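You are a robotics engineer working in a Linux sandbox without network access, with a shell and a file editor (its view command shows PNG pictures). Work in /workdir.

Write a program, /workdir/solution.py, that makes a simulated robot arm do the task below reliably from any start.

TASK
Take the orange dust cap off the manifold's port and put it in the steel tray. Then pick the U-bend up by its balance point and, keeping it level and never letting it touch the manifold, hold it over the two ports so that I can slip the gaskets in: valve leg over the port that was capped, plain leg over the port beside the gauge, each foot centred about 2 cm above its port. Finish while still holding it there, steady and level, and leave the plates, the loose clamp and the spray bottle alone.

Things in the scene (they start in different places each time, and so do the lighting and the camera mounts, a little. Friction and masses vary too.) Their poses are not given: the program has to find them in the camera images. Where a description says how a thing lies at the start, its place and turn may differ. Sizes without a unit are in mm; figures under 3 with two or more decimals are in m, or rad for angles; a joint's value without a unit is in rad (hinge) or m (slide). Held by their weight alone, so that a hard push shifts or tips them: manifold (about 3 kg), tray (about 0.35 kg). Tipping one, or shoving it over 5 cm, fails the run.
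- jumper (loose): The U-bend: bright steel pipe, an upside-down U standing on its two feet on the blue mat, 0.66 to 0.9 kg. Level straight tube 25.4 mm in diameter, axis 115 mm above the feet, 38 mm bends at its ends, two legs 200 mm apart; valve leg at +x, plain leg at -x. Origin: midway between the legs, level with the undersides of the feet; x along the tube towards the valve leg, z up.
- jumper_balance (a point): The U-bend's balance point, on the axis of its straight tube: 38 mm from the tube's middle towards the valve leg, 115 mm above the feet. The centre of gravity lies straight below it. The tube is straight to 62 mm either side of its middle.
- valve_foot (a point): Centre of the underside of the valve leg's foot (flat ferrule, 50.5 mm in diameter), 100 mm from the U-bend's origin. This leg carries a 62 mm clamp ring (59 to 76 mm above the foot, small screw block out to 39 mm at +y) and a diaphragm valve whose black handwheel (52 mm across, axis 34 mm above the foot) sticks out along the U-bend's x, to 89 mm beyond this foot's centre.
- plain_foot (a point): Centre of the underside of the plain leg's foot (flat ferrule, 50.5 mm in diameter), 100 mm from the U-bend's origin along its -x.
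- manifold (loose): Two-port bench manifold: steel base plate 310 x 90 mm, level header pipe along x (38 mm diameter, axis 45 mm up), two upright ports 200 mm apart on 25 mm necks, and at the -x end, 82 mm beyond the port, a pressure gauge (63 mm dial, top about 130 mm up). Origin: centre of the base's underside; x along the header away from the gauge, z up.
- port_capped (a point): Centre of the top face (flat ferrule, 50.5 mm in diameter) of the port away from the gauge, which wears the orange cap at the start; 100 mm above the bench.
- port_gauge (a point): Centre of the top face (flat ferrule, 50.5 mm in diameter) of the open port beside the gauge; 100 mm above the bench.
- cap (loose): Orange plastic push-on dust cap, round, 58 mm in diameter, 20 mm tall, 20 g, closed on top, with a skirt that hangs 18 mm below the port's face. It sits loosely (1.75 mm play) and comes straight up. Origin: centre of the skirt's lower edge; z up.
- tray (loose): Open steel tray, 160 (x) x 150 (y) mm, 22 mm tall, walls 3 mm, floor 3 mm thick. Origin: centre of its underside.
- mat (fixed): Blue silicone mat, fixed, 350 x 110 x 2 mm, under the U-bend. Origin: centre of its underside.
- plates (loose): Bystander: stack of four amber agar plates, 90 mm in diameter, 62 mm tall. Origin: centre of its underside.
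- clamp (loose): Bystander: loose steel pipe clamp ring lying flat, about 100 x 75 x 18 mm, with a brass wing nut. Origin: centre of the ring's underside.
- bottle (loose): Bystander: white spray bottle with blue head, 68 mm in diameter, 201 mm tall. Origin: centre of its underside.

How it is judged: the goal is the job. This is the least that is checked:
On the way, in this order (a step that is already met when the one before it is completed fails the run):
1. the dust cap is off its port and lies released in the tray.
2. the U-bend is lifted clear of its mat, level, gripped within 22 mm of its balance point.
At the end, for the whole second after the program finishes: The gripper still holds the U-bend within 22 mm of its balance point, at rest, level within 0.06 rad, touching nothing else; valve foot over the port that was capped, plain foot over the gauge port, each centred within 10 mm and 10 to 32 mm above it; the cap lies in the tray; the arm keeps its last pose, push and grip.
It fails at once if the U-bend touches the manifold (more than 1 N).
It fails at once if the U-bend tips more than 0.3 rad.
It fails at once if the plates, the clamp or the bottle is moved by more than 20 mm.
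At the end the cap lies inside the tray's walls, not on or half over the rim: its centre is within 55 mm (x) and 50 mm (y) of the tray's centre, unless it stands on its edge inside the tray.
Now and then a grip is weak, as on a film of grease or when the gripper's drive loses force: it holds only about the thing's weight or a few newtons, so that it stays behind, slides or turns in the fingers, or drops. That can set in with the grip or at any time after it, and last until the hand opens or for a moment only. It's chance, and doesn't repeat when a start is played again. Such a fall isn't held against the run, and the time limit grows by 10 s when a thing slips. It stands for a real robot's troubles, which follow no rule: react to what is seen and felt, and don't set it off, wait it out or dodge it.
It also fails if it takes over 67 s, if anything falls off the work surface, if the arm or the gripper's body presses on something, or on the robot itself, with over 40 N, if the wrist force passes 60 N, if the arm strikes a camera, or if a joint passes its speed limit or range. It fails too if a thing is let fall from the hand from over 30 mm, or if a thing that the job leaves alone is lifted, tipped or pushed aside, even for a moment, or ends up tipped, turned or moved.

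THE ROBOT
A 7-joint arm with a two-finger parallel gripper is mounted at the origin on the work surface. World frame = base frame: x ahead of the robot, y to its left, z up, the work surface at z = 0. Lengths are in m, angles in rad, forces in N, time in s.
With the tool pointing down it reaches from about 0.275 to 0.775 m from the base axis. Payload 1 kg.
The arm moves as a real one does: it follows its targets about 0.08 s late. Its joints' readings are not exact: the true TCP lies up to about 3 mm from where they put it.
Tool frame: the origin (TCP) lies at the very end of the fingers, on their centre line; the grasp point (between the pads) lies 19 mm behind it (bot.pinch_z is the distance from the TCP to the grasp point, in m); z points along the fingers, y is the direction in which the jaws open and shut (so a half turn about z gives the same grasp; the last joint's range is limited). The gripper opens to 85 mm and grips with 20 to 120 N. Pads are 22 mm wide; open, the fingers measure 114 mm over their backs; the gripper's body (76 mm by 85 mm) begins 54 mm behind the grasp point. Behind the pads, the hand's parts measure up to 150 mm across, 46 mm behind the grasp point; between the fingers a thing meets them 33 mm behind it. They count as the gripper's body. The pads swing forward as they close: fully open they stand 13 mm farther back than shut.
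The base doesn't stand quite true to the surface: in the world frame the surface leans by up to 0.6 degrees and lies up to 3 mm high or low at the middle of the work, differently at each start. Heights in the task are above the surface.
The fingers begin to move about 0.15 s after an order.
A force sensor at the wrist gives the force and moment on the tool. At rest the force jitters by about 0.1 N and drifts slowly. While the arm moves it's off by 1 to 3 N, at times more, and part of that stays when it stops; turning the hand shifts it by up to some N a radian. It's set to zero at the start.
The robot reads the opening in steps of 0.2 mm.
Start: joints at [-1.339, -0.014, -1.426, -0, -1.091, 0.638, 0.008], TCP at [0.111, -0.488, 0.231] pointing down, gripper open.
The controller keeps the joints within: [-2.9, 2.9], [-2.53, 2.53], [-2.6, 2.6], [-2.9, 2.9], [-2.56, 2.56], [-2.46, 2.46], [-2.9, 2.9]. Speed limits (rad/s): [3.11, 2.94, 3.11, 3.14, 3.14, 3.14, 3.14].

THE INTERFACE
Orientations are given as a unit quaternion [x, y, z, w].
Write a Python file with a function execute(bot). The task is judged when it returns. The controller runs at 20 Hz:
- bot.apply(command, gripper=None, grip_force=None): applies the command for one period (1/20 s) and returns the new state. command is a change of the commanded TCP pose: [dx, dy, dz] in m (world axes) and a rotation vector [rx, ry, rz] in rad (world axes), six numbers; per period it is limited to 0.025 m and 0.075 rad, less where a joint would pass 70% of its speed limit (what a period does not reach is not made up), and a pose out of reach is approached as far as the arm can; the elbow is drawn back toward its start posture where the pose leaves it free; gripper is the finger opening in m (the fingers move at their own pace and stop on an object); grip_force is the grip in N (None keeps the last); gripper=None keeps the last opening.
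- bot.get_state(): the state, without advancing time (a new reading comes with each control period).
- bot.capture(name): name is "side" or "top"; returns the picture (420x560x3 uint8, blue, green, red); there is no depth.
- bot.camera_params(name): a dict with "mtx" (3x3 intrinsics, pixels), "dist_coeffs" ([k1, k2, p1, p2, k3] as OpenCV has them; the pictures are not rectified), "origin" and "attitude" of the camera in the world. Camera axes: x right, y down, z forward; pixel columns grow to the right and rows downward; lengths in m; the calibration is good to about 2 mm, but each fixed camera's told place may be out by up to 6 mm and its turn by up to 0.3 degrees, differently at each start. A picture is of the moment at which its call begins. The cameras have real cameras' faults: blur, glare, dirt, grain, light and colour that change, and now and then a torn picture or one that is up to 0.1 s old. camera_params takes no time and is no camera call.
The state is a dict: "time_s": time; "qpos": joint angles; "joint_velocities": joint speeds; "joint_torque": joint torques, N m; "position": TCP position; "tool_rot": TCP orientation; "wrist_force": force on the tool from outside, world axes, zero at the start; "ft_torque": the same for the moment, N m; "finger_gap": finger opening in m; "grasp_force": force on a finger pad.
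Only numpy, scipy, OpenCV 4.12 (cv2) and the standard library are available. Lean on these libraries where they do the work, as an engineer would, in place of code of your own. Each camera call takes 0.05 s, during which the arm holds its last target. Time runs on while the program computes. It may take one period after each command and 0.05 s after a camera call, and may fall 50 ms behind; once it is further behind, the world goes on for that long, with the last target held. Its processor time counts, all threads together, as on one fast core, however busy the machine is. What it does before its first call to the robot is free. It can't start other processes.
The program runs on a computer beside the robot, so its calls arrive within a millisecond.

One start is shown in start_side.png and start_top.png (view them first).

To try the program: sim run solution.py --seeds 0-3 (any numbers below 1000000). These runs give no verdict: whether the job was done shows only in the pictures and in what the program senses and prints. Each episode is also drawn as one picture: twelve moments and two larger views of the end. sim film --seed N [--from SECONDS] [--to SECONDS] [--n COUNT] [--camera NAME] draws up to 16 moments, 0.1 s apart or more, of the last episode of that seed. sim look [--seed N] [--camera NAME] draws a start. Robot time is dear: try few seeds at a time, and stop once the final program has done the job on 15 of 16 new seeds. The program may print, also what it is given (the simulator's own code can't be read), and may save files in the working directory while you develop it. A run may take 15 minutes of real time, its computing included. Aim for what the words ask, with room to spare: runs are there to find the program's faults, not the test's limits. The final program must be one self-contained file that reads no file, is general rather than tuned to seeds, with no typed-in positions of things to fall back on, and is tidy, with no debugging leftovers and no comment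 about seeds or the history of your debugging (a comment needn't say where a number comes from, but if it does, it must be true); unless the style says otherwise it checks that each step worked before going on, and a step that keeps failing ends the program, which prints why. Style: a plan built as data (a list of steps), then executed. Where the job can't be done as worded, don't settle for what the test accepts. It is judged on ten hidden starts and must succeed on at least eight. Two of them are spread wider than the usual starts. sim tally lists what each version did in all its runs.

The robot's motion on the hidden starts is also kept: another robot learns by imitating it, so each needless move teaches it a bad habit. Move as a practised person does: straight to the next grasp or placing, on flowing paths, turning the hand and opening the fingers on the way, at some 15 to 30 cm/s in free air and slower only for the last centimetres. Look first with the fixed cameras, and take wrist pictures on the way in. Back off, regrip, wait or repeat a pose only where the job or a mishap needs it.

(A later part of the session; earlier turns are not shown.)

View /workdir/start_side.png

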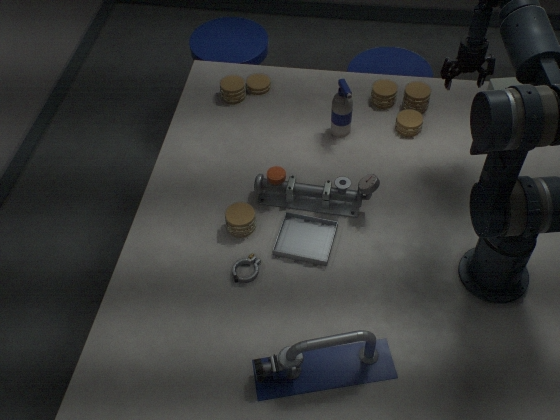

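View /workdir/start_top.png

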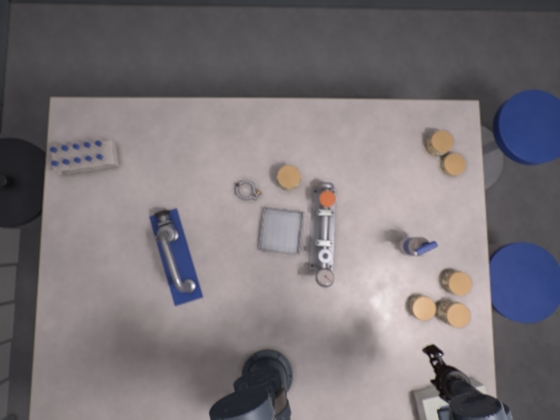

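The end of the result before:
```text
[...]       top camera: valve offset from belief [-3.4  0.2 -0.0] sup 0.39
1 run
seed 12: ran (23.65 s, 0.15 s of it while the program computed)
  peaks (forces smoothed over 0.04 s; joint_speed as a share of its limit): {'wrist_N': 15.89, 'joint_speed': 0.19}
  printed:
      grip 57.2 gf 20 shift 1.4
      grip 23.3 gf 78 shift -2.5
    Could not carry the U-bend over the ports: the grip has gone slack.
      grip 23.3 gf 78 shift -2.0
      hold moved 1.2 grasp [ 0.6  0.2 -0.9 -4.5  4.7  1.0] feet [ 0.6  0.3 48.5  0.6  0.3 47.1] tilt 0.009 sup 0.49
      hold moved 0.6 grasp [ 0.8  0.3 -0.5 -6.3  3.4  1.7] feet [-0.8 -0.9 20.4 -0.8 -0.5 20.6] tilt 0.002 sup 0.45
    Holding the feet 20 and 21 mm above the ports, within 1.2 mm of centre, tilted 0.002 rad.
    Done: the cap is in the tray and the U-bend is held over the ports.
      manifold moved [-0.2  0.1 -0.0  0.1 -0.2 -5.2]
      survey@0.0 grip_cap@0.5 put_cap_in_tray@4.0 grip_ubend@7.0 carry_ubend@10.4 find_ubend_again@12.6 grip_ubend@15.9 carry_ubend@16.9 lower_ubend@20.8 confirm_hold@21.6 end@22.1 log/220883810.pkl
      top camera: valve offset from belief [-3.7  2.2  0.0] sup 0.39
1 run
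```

```bash
cd /workdir; sim run solution.py --seeds 200-203; sim run solution.py --seeds 204-207
```

```text
seed 200: ran (16.45 s, 0.35 s of it while the program computed)
  peaks (forces smoothed over 0.04 s; joint_speed as a share of its limit): {'wrist_N': 14.0, 'joint_speed': 0.27}
  printed:
    Holding the feet 20 and 21 mm above the ports, within 0.5 mm of centre, tilted 0.000 rad.
    Done: the cap is in the tray and the U-bend is held over the ports.
seed 201: ran (15.59 s, 0.34 s of it while the program computed)
  peaks (forces smoothed over 0.04 s; joint_speed as a share of its limit): {'wrist_N': 19.08, 'joint_speed': 0.2}
  printed:
    Holding the feet 21 and 22 mm above the ports, within 0.4 mm of centre, tilted 0.003 rad.
    Done: the cap is in the tray and the U-bend is held over the ports.
seed 202: ran (16.7 s, 0.45 s of it while the program computed)
  peaks (forces smoothed over 0.04 s; joint_speed as a share of its limit): {'wrist_N': 23.19, 'joint_speed': 0.24}
  printed:
    Holding the feet 21 and 20 mm above the ports, within 0.6 mm of centre, tilted 0.002 rad.
    Done: the cap is in the tray and the U-bend is held over the ports.
seed 203: ran (16.26 s, 0.31 s of it while the program computed)
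  peaks (forces smoothed over 0.04 s; joint_speed as a share of its limit): {'wrist_N': 20.17, 'joint_speed': 0.18}
  printed:
    Holding the feet 20 and 20 mm above the ports, within 0.8 mm of centre, tilted 0.002 rad.
    Done: the cap is in the tray and the U-bend is held over the ports.
seed 200 drawn, picture: /workdir/pics/film_66_200.png
seed 201 drawn, picture: /workdir/pics/film_66_201.png
seed 202 drawn, picture: /workdir/pics/film_66_202.png
seed 203 drawn, picture: /workdir/pics/film_66_203.png
4 run
seed 204: ran (15.63 s, 0.28 s of it while the program computed)
  peaks (forces smoothed over 0.04 s; joint_speed as a share of its limit): {'wrist_N': 12.09, 'joint_speed': 0.25}
  printed:
    Holding the feet 21 and 21 mm above the ports, within 0.7 mm of centre, tilted 0.005 rad.
    Done: the cap is in the tray and the U-bend is held over the ports.
seed 205: ran (16.04 s, 0.39 s of it while the program computed)
  peaks (forces smoothed over 0.04 s; joint_speed as a share of its limit): {'wrist_N': 26.01, 'joint_speed': 0.22}
  printed:
    Holding the feet 21 and 21 mm above the ports, within 0.8 mm of centre, tilted 0.003 rad.
    Done: the cap is in the tray and the U-bend is held over the ports.
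seed 206: ran (16.36 s, 0.26 s of it while the program computed)
  peaks (forces smoothed over 0.04 s; joint_speed as a share of its limit): {'wrist_N': 15.17, 'joint_speed': 0.17}
  printed:
    Holding the feet 20 and 21 mm above the ports, within 1.1 mm of centre, tilted 0.004 rad.
    Done: the cap is in the tray and the U-bend is held over the ports.
seed 207: ran (15.39 s, 0.19 s of it while the program computed)
  peaks (forces smoothed over 0.04 s; joint_speed as a share of its limit): {'wrist_N': 15.26, 'joint_speed': 0.22}
  printed:
    Holding the feet 21 and 21 mm above the ports, within 0.4 mm of centre, tilted 0.005 rad.
    Done: the cap is in the tray and the U-bend is held over the ports.
seed 204 drawn, picture: /workdir/pics/film_70_204.png
seed 205 drawn, picture: /workdir/pics/film_70_205.png
seed 206 drawn, picture: /workdir/pics/film_70_206.png
seed 207 drawn, picture: /workdir/pics/film_70_207.png
4 run
```

```bash
cd /workdir; sim run solution.py --seeds 208-211 | grep -v drawn; sim run solution.py --seeds 212-215 | grep -v drawn; python3 -c "
import cv2,glob,numpy as np
I=[cv2.imread(glob.glob('pics/film_*_%d.png'%s)[0]) for s in range(200,216)]
for n,k in (('a',0),('b',8)):
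    T=[np.hstack([i[780:1060,130:480],i[700:1060,760:1110][20:300]]) for i in I[k:k+8]]
    cv2.imwrite(n+'.png',cv2.resize(np.vstack([np.hstack(T[j:j+2]) for j in (0,2,4,6)]),None,fx=1.4,fy=1.4,interpolation=cv2.INTER_CUBIC))"
```

View /workdir/a.png

View /workdir/b.png

```text
seed 208: ran (15.79 s, 0.29 s of it while the program computed)
  peaks (forces smoothed over 0.04 s; joint_speed as a share of its limit): {'wrist_N': 15.5, 'joint_speed': 0.19}
  printed:
    Holding the feet 21 and 21 mm above the ports, within 0.9 mm of centre, tilted 0.001 rad.
    Done: the cap is in the tray and the U-bend is held over the ports.
seed 209: ran (17.05 s, 0.4 s of it while the program computed)
  peaks (forces smoothed over 0.04 s; joint_speed as a share of its limit): {'wrist_N': 14.69, 'joint_speed': 0.17}
  printed:
    Holding the feet 20 and 21 mm above the ports, within 0.5 mm of centre, tilted 0.005 rad.
    Done: the cap is in the tray and the U-bend is held over the ports.
seed 210: ran (16.69 s, 0.39 s of it while the program computed)
  peaks (forces smoothed over 0.04 s; joint_speed as a share of its limit): {'wrist_N': 20.04, 'joint_speed': 0.18}
  printed:
    Holding the feet 20 and 20 mm above the ports, within 0.7 mm of centre, tilted 0.003 rad.
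    Done: the cap is in the tray and the U-bend is held over the ports.
seed 211: ran (17.02 s, 0.28 s of it while the program computed)
  peaks (forces smoothed over 0.04 s; joint_speed as a share of its limit): {'wrist_N': 18.91, 'joint_speed': 0.24}
  printed:
    Holding the feet 19 and 21 mm above the ports, within 0.8 mm of centre, tilted 0.009 rad.
    Done: the cap is in the tray and the U-bend is held over the ports.
4 run
seed 212: ran (16.05 s, 0.5 s of it while the program computed)
  peaks (forces smoothed over 0.04 s; joint_speed as a share of its limit): {'wrist_N': 17.52, 'joint_speed': 0.2}
  printed:
    Holding the feet 22 and 21 mm above the ports, within 0.8 mm of centre, tilted 0.004 rad.
    Done: the cap is in the tray and the U-bend is held over the ports.
seed 213: ran (16.14 s, 0.34 s of it while the program computed)
  peaks (forces smoothed over 0.04 s; joint_speed as a share of its limit): {'wrist_N': 17.8, 'joint_speed': 0.18}
  printed:
    Holding the feet 21 and 21 mm above the ports, within 1.1 mm of centre, tilted 0.003 rad.
    Done: the cap is in the tray and the U-bend is held over the ports.
seed 214: ran (15.9 s, 0.3 s of it while the program computed)
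  peaks (forces smoothed over 0.04 s; joint_speed as a share of its limit): {'wrist_N': 21.01, 'joint_speed': 0.19}
  printed:
    Holding the feet 21 and 20 mm above the ports, within 0.4 mm of centre, tilted 0.007 rad.
    Done: the cap is in the tray and the U-bend is held over the ports.
seed 215: ran (15.6 s, 0.2 s of it while the program computed)
  peaks (forces smoothed over 0.04 s; joint_speed as a share of its limit): {'wrist_N': 18.78, 'joint_speed': 0.19}
  printed:
    Holding the feet 22 and 21 mm above the ports, within 0.6 mm of centre, tilted 0.003 rad.
    Done: the cap is in the tray and the U-bend is held over the ports.
4 run
```

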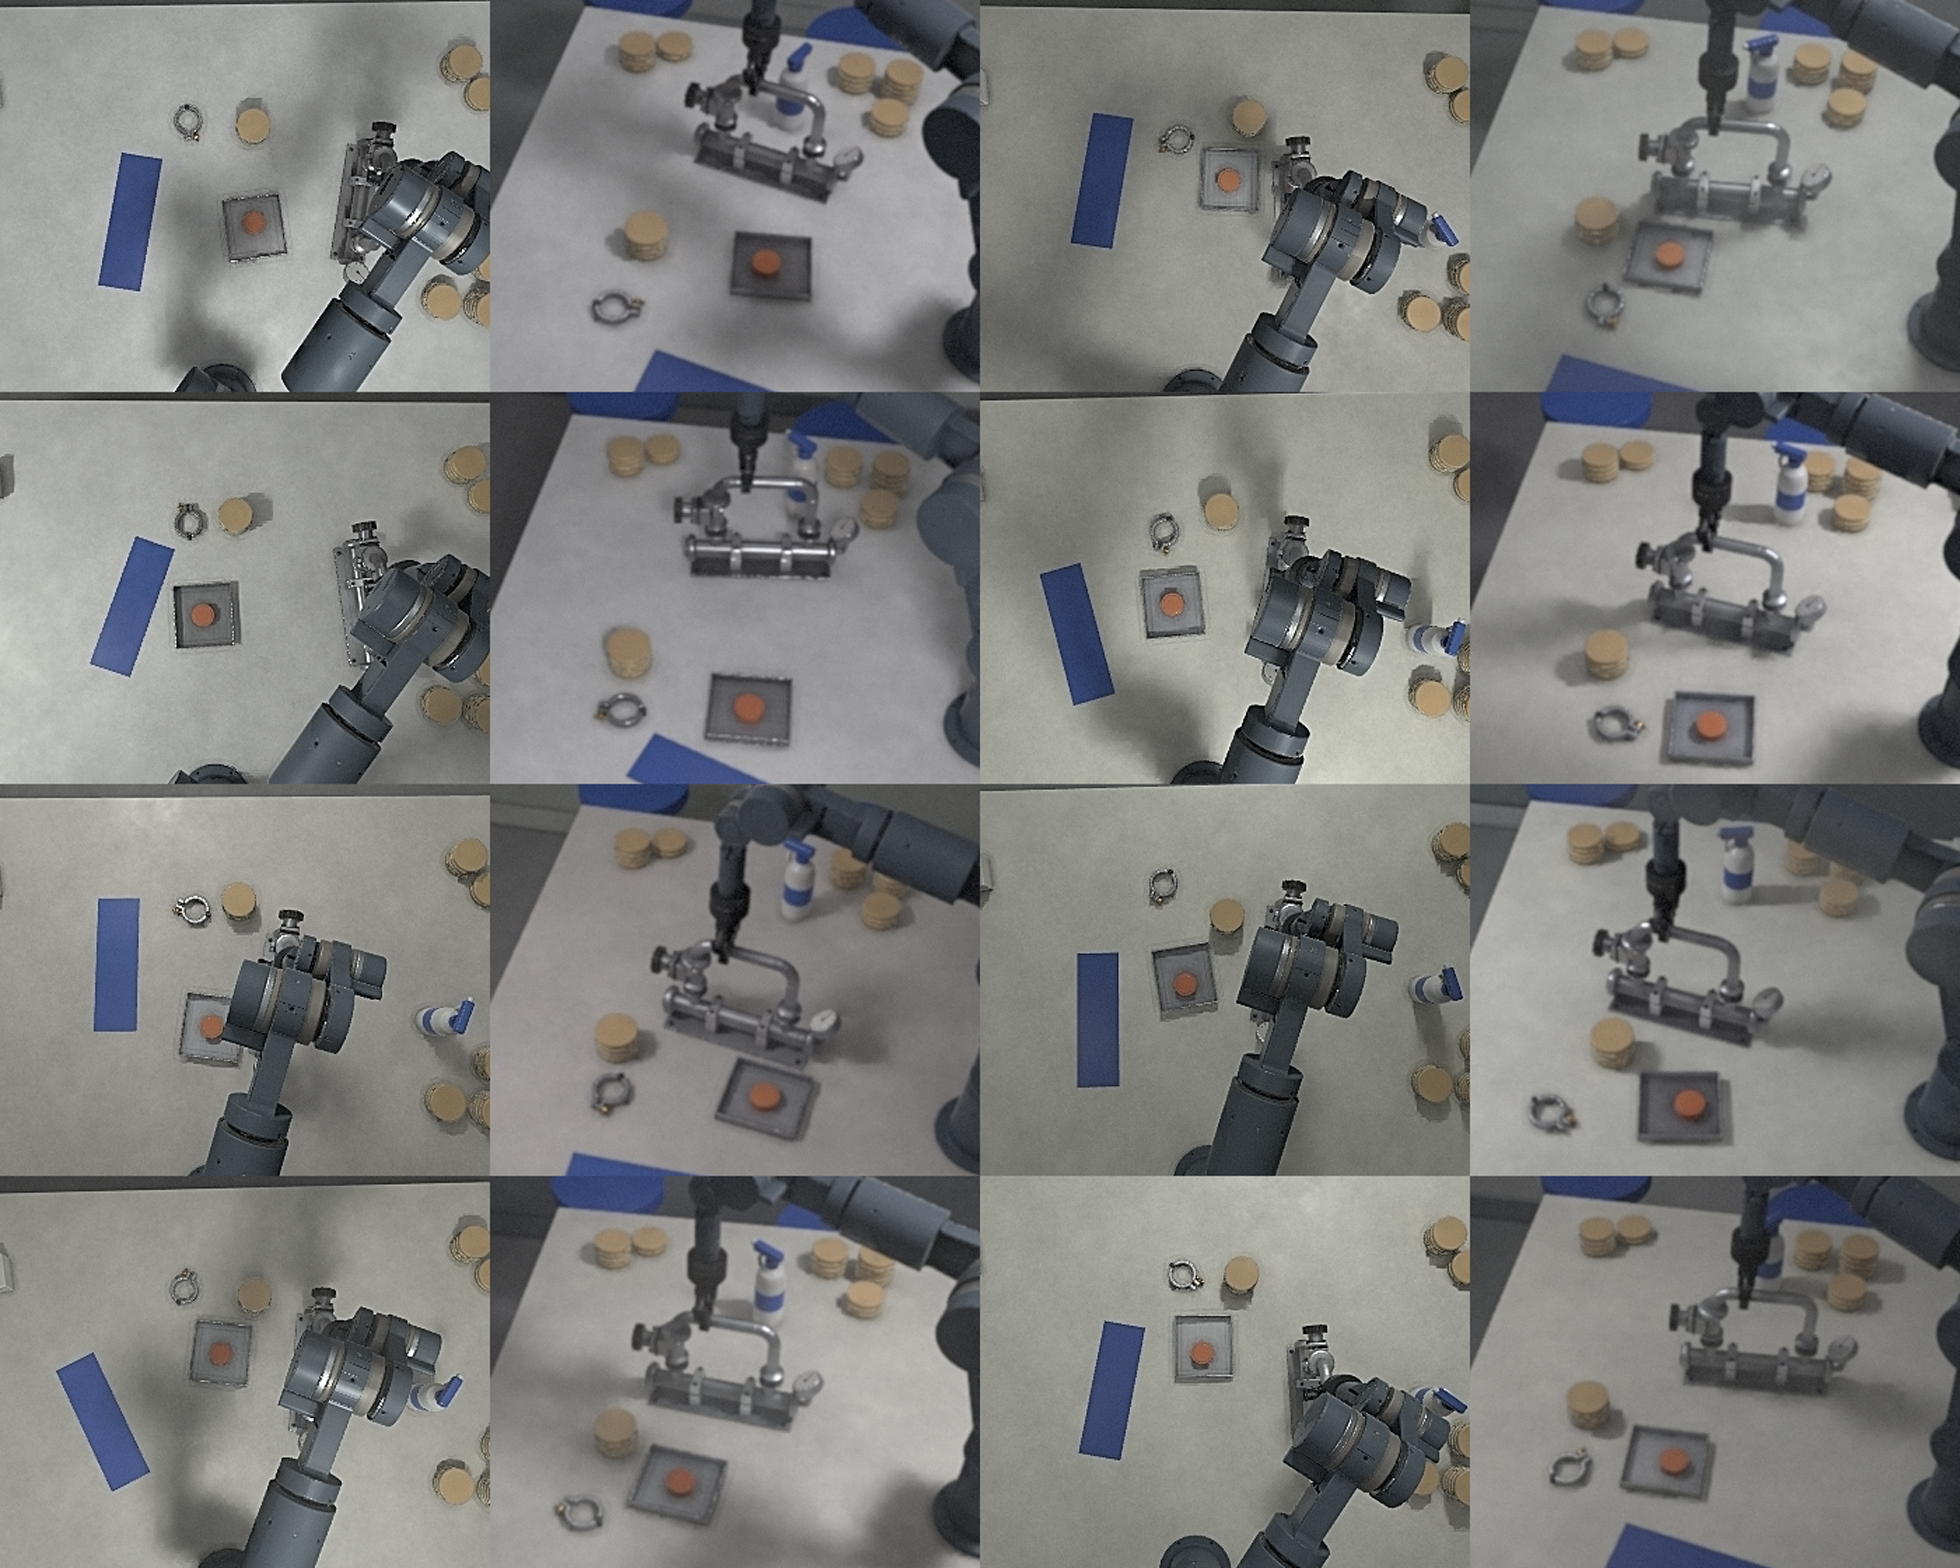

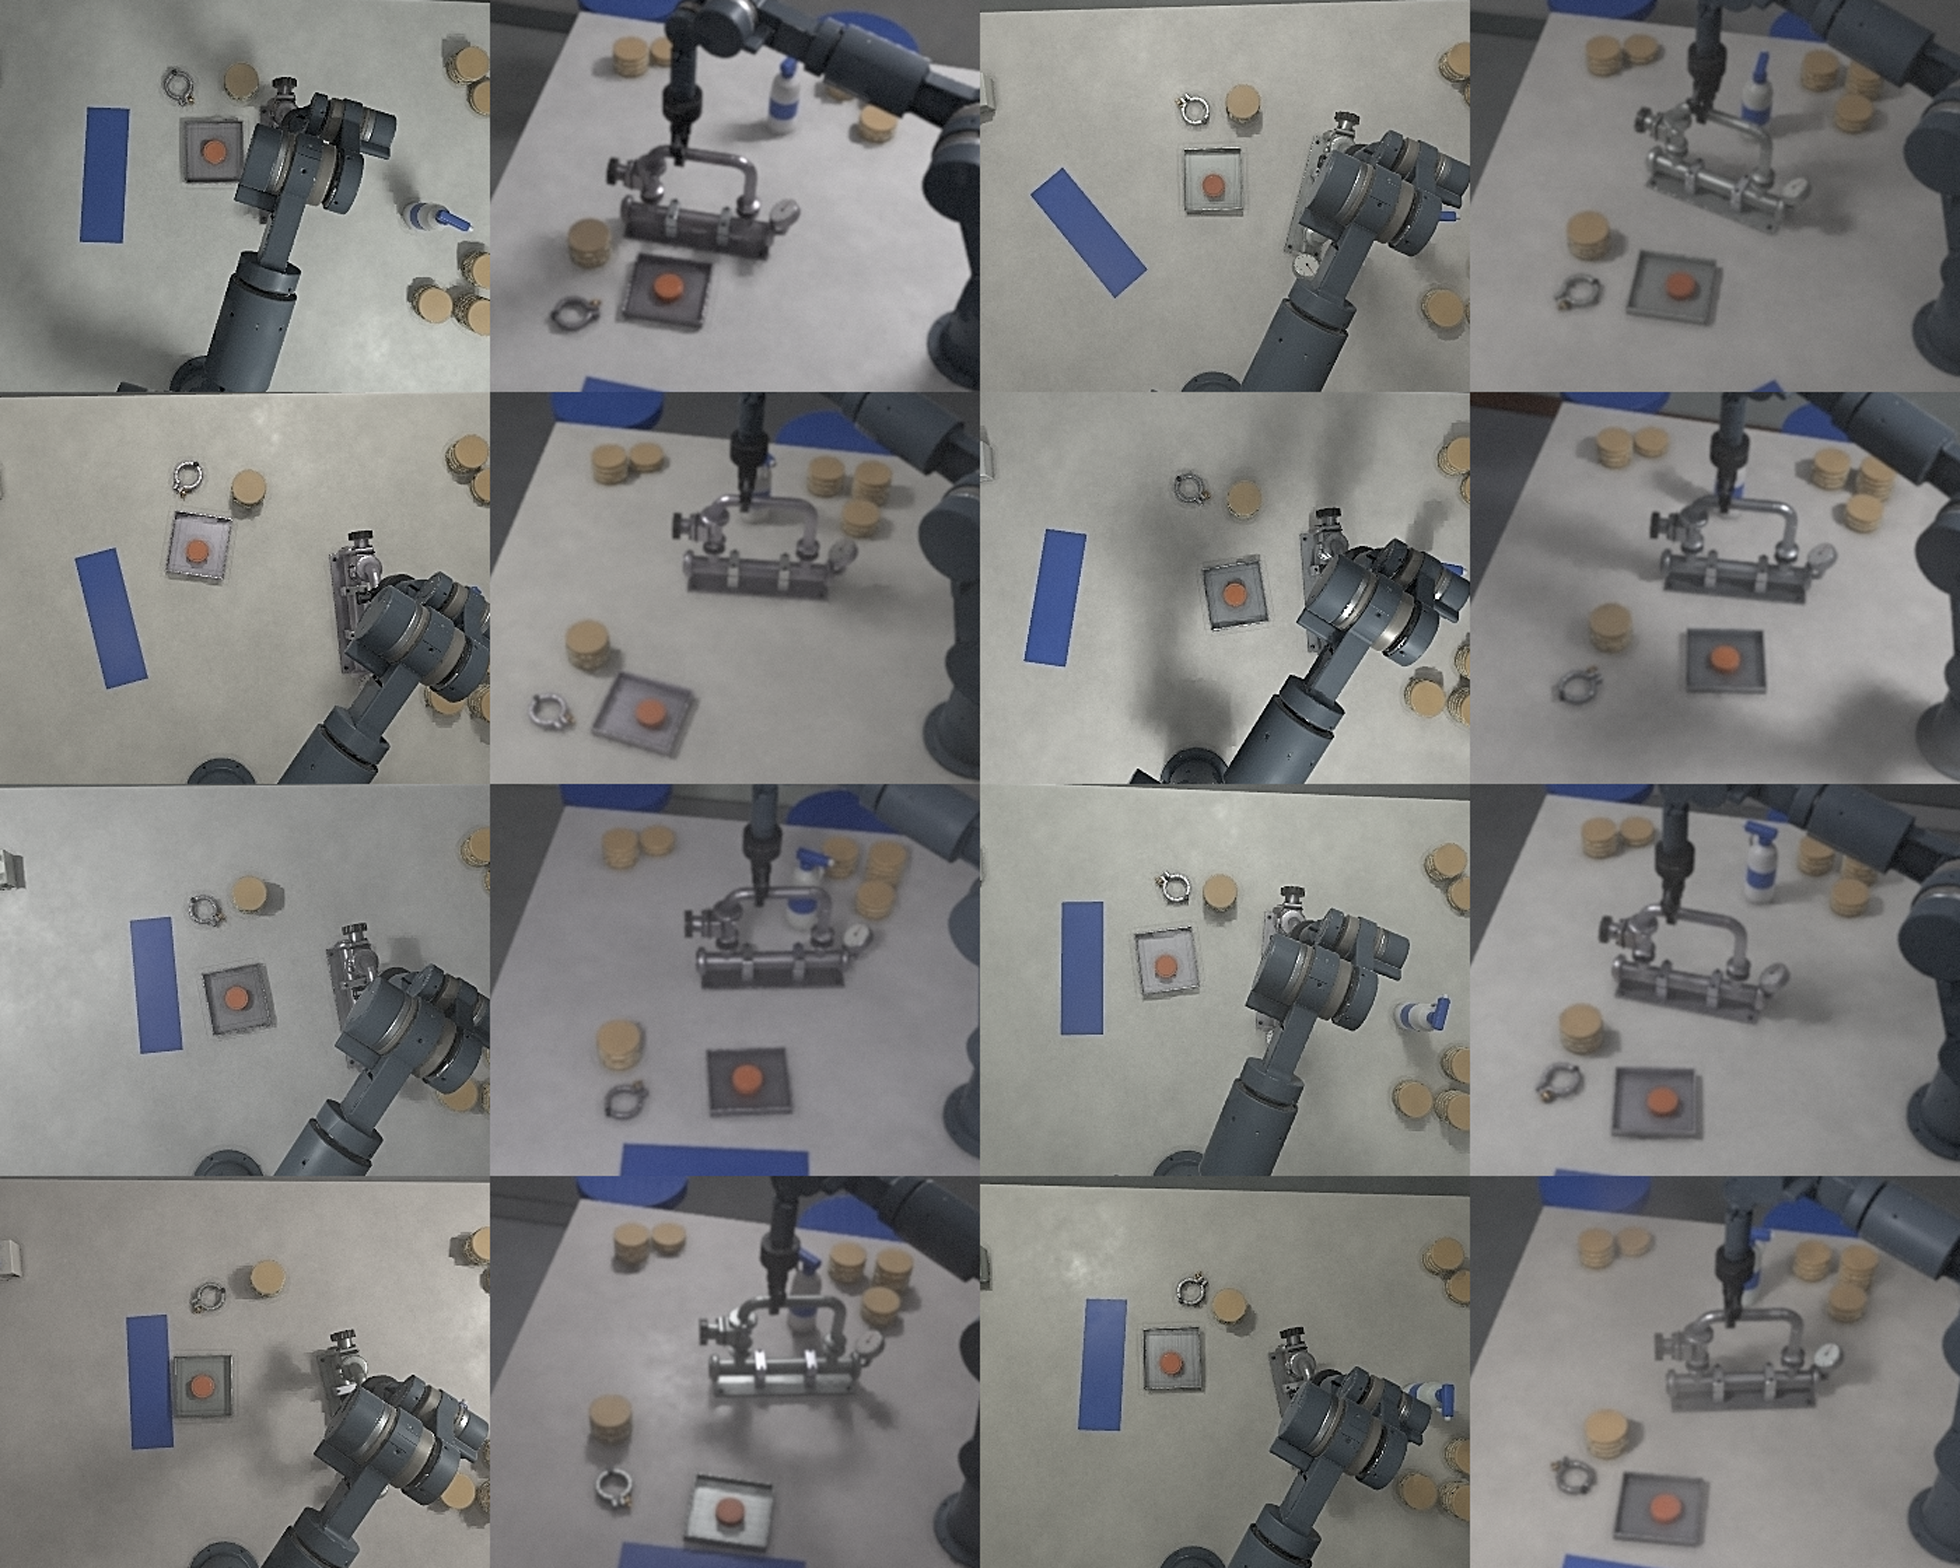

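```bash
cd /workdir; sim tally | tail -25; python3 - <<'E'
import ast,re
s=open('solution.py').read(); t=ast.parse(s)
names=[n.name for n in ast.walk(t) if isinstance(n,(ast.FunctionDef,ast.ClassDef))]+re.findall(r'\b[A-Z_]{3,}\b',s)
print('used once:',sorted({n for n in names if len(re.findall(r'\b'+n+r'\b',s))<2}), 'longest line',max(map(len,s.splitlines())))
print(re.findall(r'(?i)seed|debug|open\(|pickle',s))
E
mkdir -p dev; mv dev*.py run*.py exp1.py vis.py grab.py harness.py after.py truth.py faults.py f.py a.png b.png p.prof fits.pkl data exp log dev/; rm -rf __pycache__; ls
```

```text
versions 1-7: 49 runs
version 8, run_cap_stay.py: 1 runs, on seeds 7; peak wrist force 17 N, highest fall 1 mm, largest shift of a thing to be left alone 0 mm
version 9, run_cap_drop.py: 1 runs, on seeds 2; peak wrist force 50 N, highest fall 115 mm, largest shift of a thing to be left alone 0 mm
version 10, run_ub_stay.py: 1 runs, on seeds 8; peak wrist force 18 N, highest fall 1 mm, largest shift of a thing to be left alone 0 mm
version 11, run_ub_slack.py: 1 runs, on seeds 9; peak wrist force 9 N, highest fall 3 mm, largest shift of a thing to be left alone 0 mm
version 12, run_cap_drop.py: 1 runs, on seeds 2; peak wrist force 21 N, highest fall 103 mm, largest shift of a thing to be left alone 0 mm
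version 13, run_cap_stay.py: 1 runs, on seeds 3; peak wrist force 20 N, highest fall 3 mm, largest shift of a thing to be left alone 0 mm
version 14, run_ub_drop.py: 1 runs, on seeds 4; peak wrist force 18 N, highest fall 64 mm, largest shift of a thing to be left alone 0 mm
version 15, run_truth.py: 1 runs, on seeds 9; peak wrist force 9 N, highest fall 2 mm, largest shift of a thing to be left alone 0 mm
version 16, run_truth.py: 3 runs, on seeds 9-11; peak wrist force 18 N, highest fall 2 mm, largest shift of a thing to be left alone 0 mm
version 17, run_cap_drop2.py: 1 runs, on seeds 5; peak wrist force 14 N, highest fall 119 mm, largest shift of a thing to be left alone 0 mm
version 18, run_ub_slack.py: 1 runs, on seeds 12; peak wrist force 16 N, highest fall 2 mm, largest shift of a thing to be left alone 0 mm
version 19, solution.py as it stands: 16 runs, on seeds 200-215; peak wrist force 26 N, highest fall 2 mm, largest shift of a thing to be left alone 0 mm
used once: ['BORDER_REPLICATE', 'INTER_AREA', 'INTER_CUBIC', 'execute'] longest line 120
[]
dev
pics
solution.py
start_side.png
start_top.png
```

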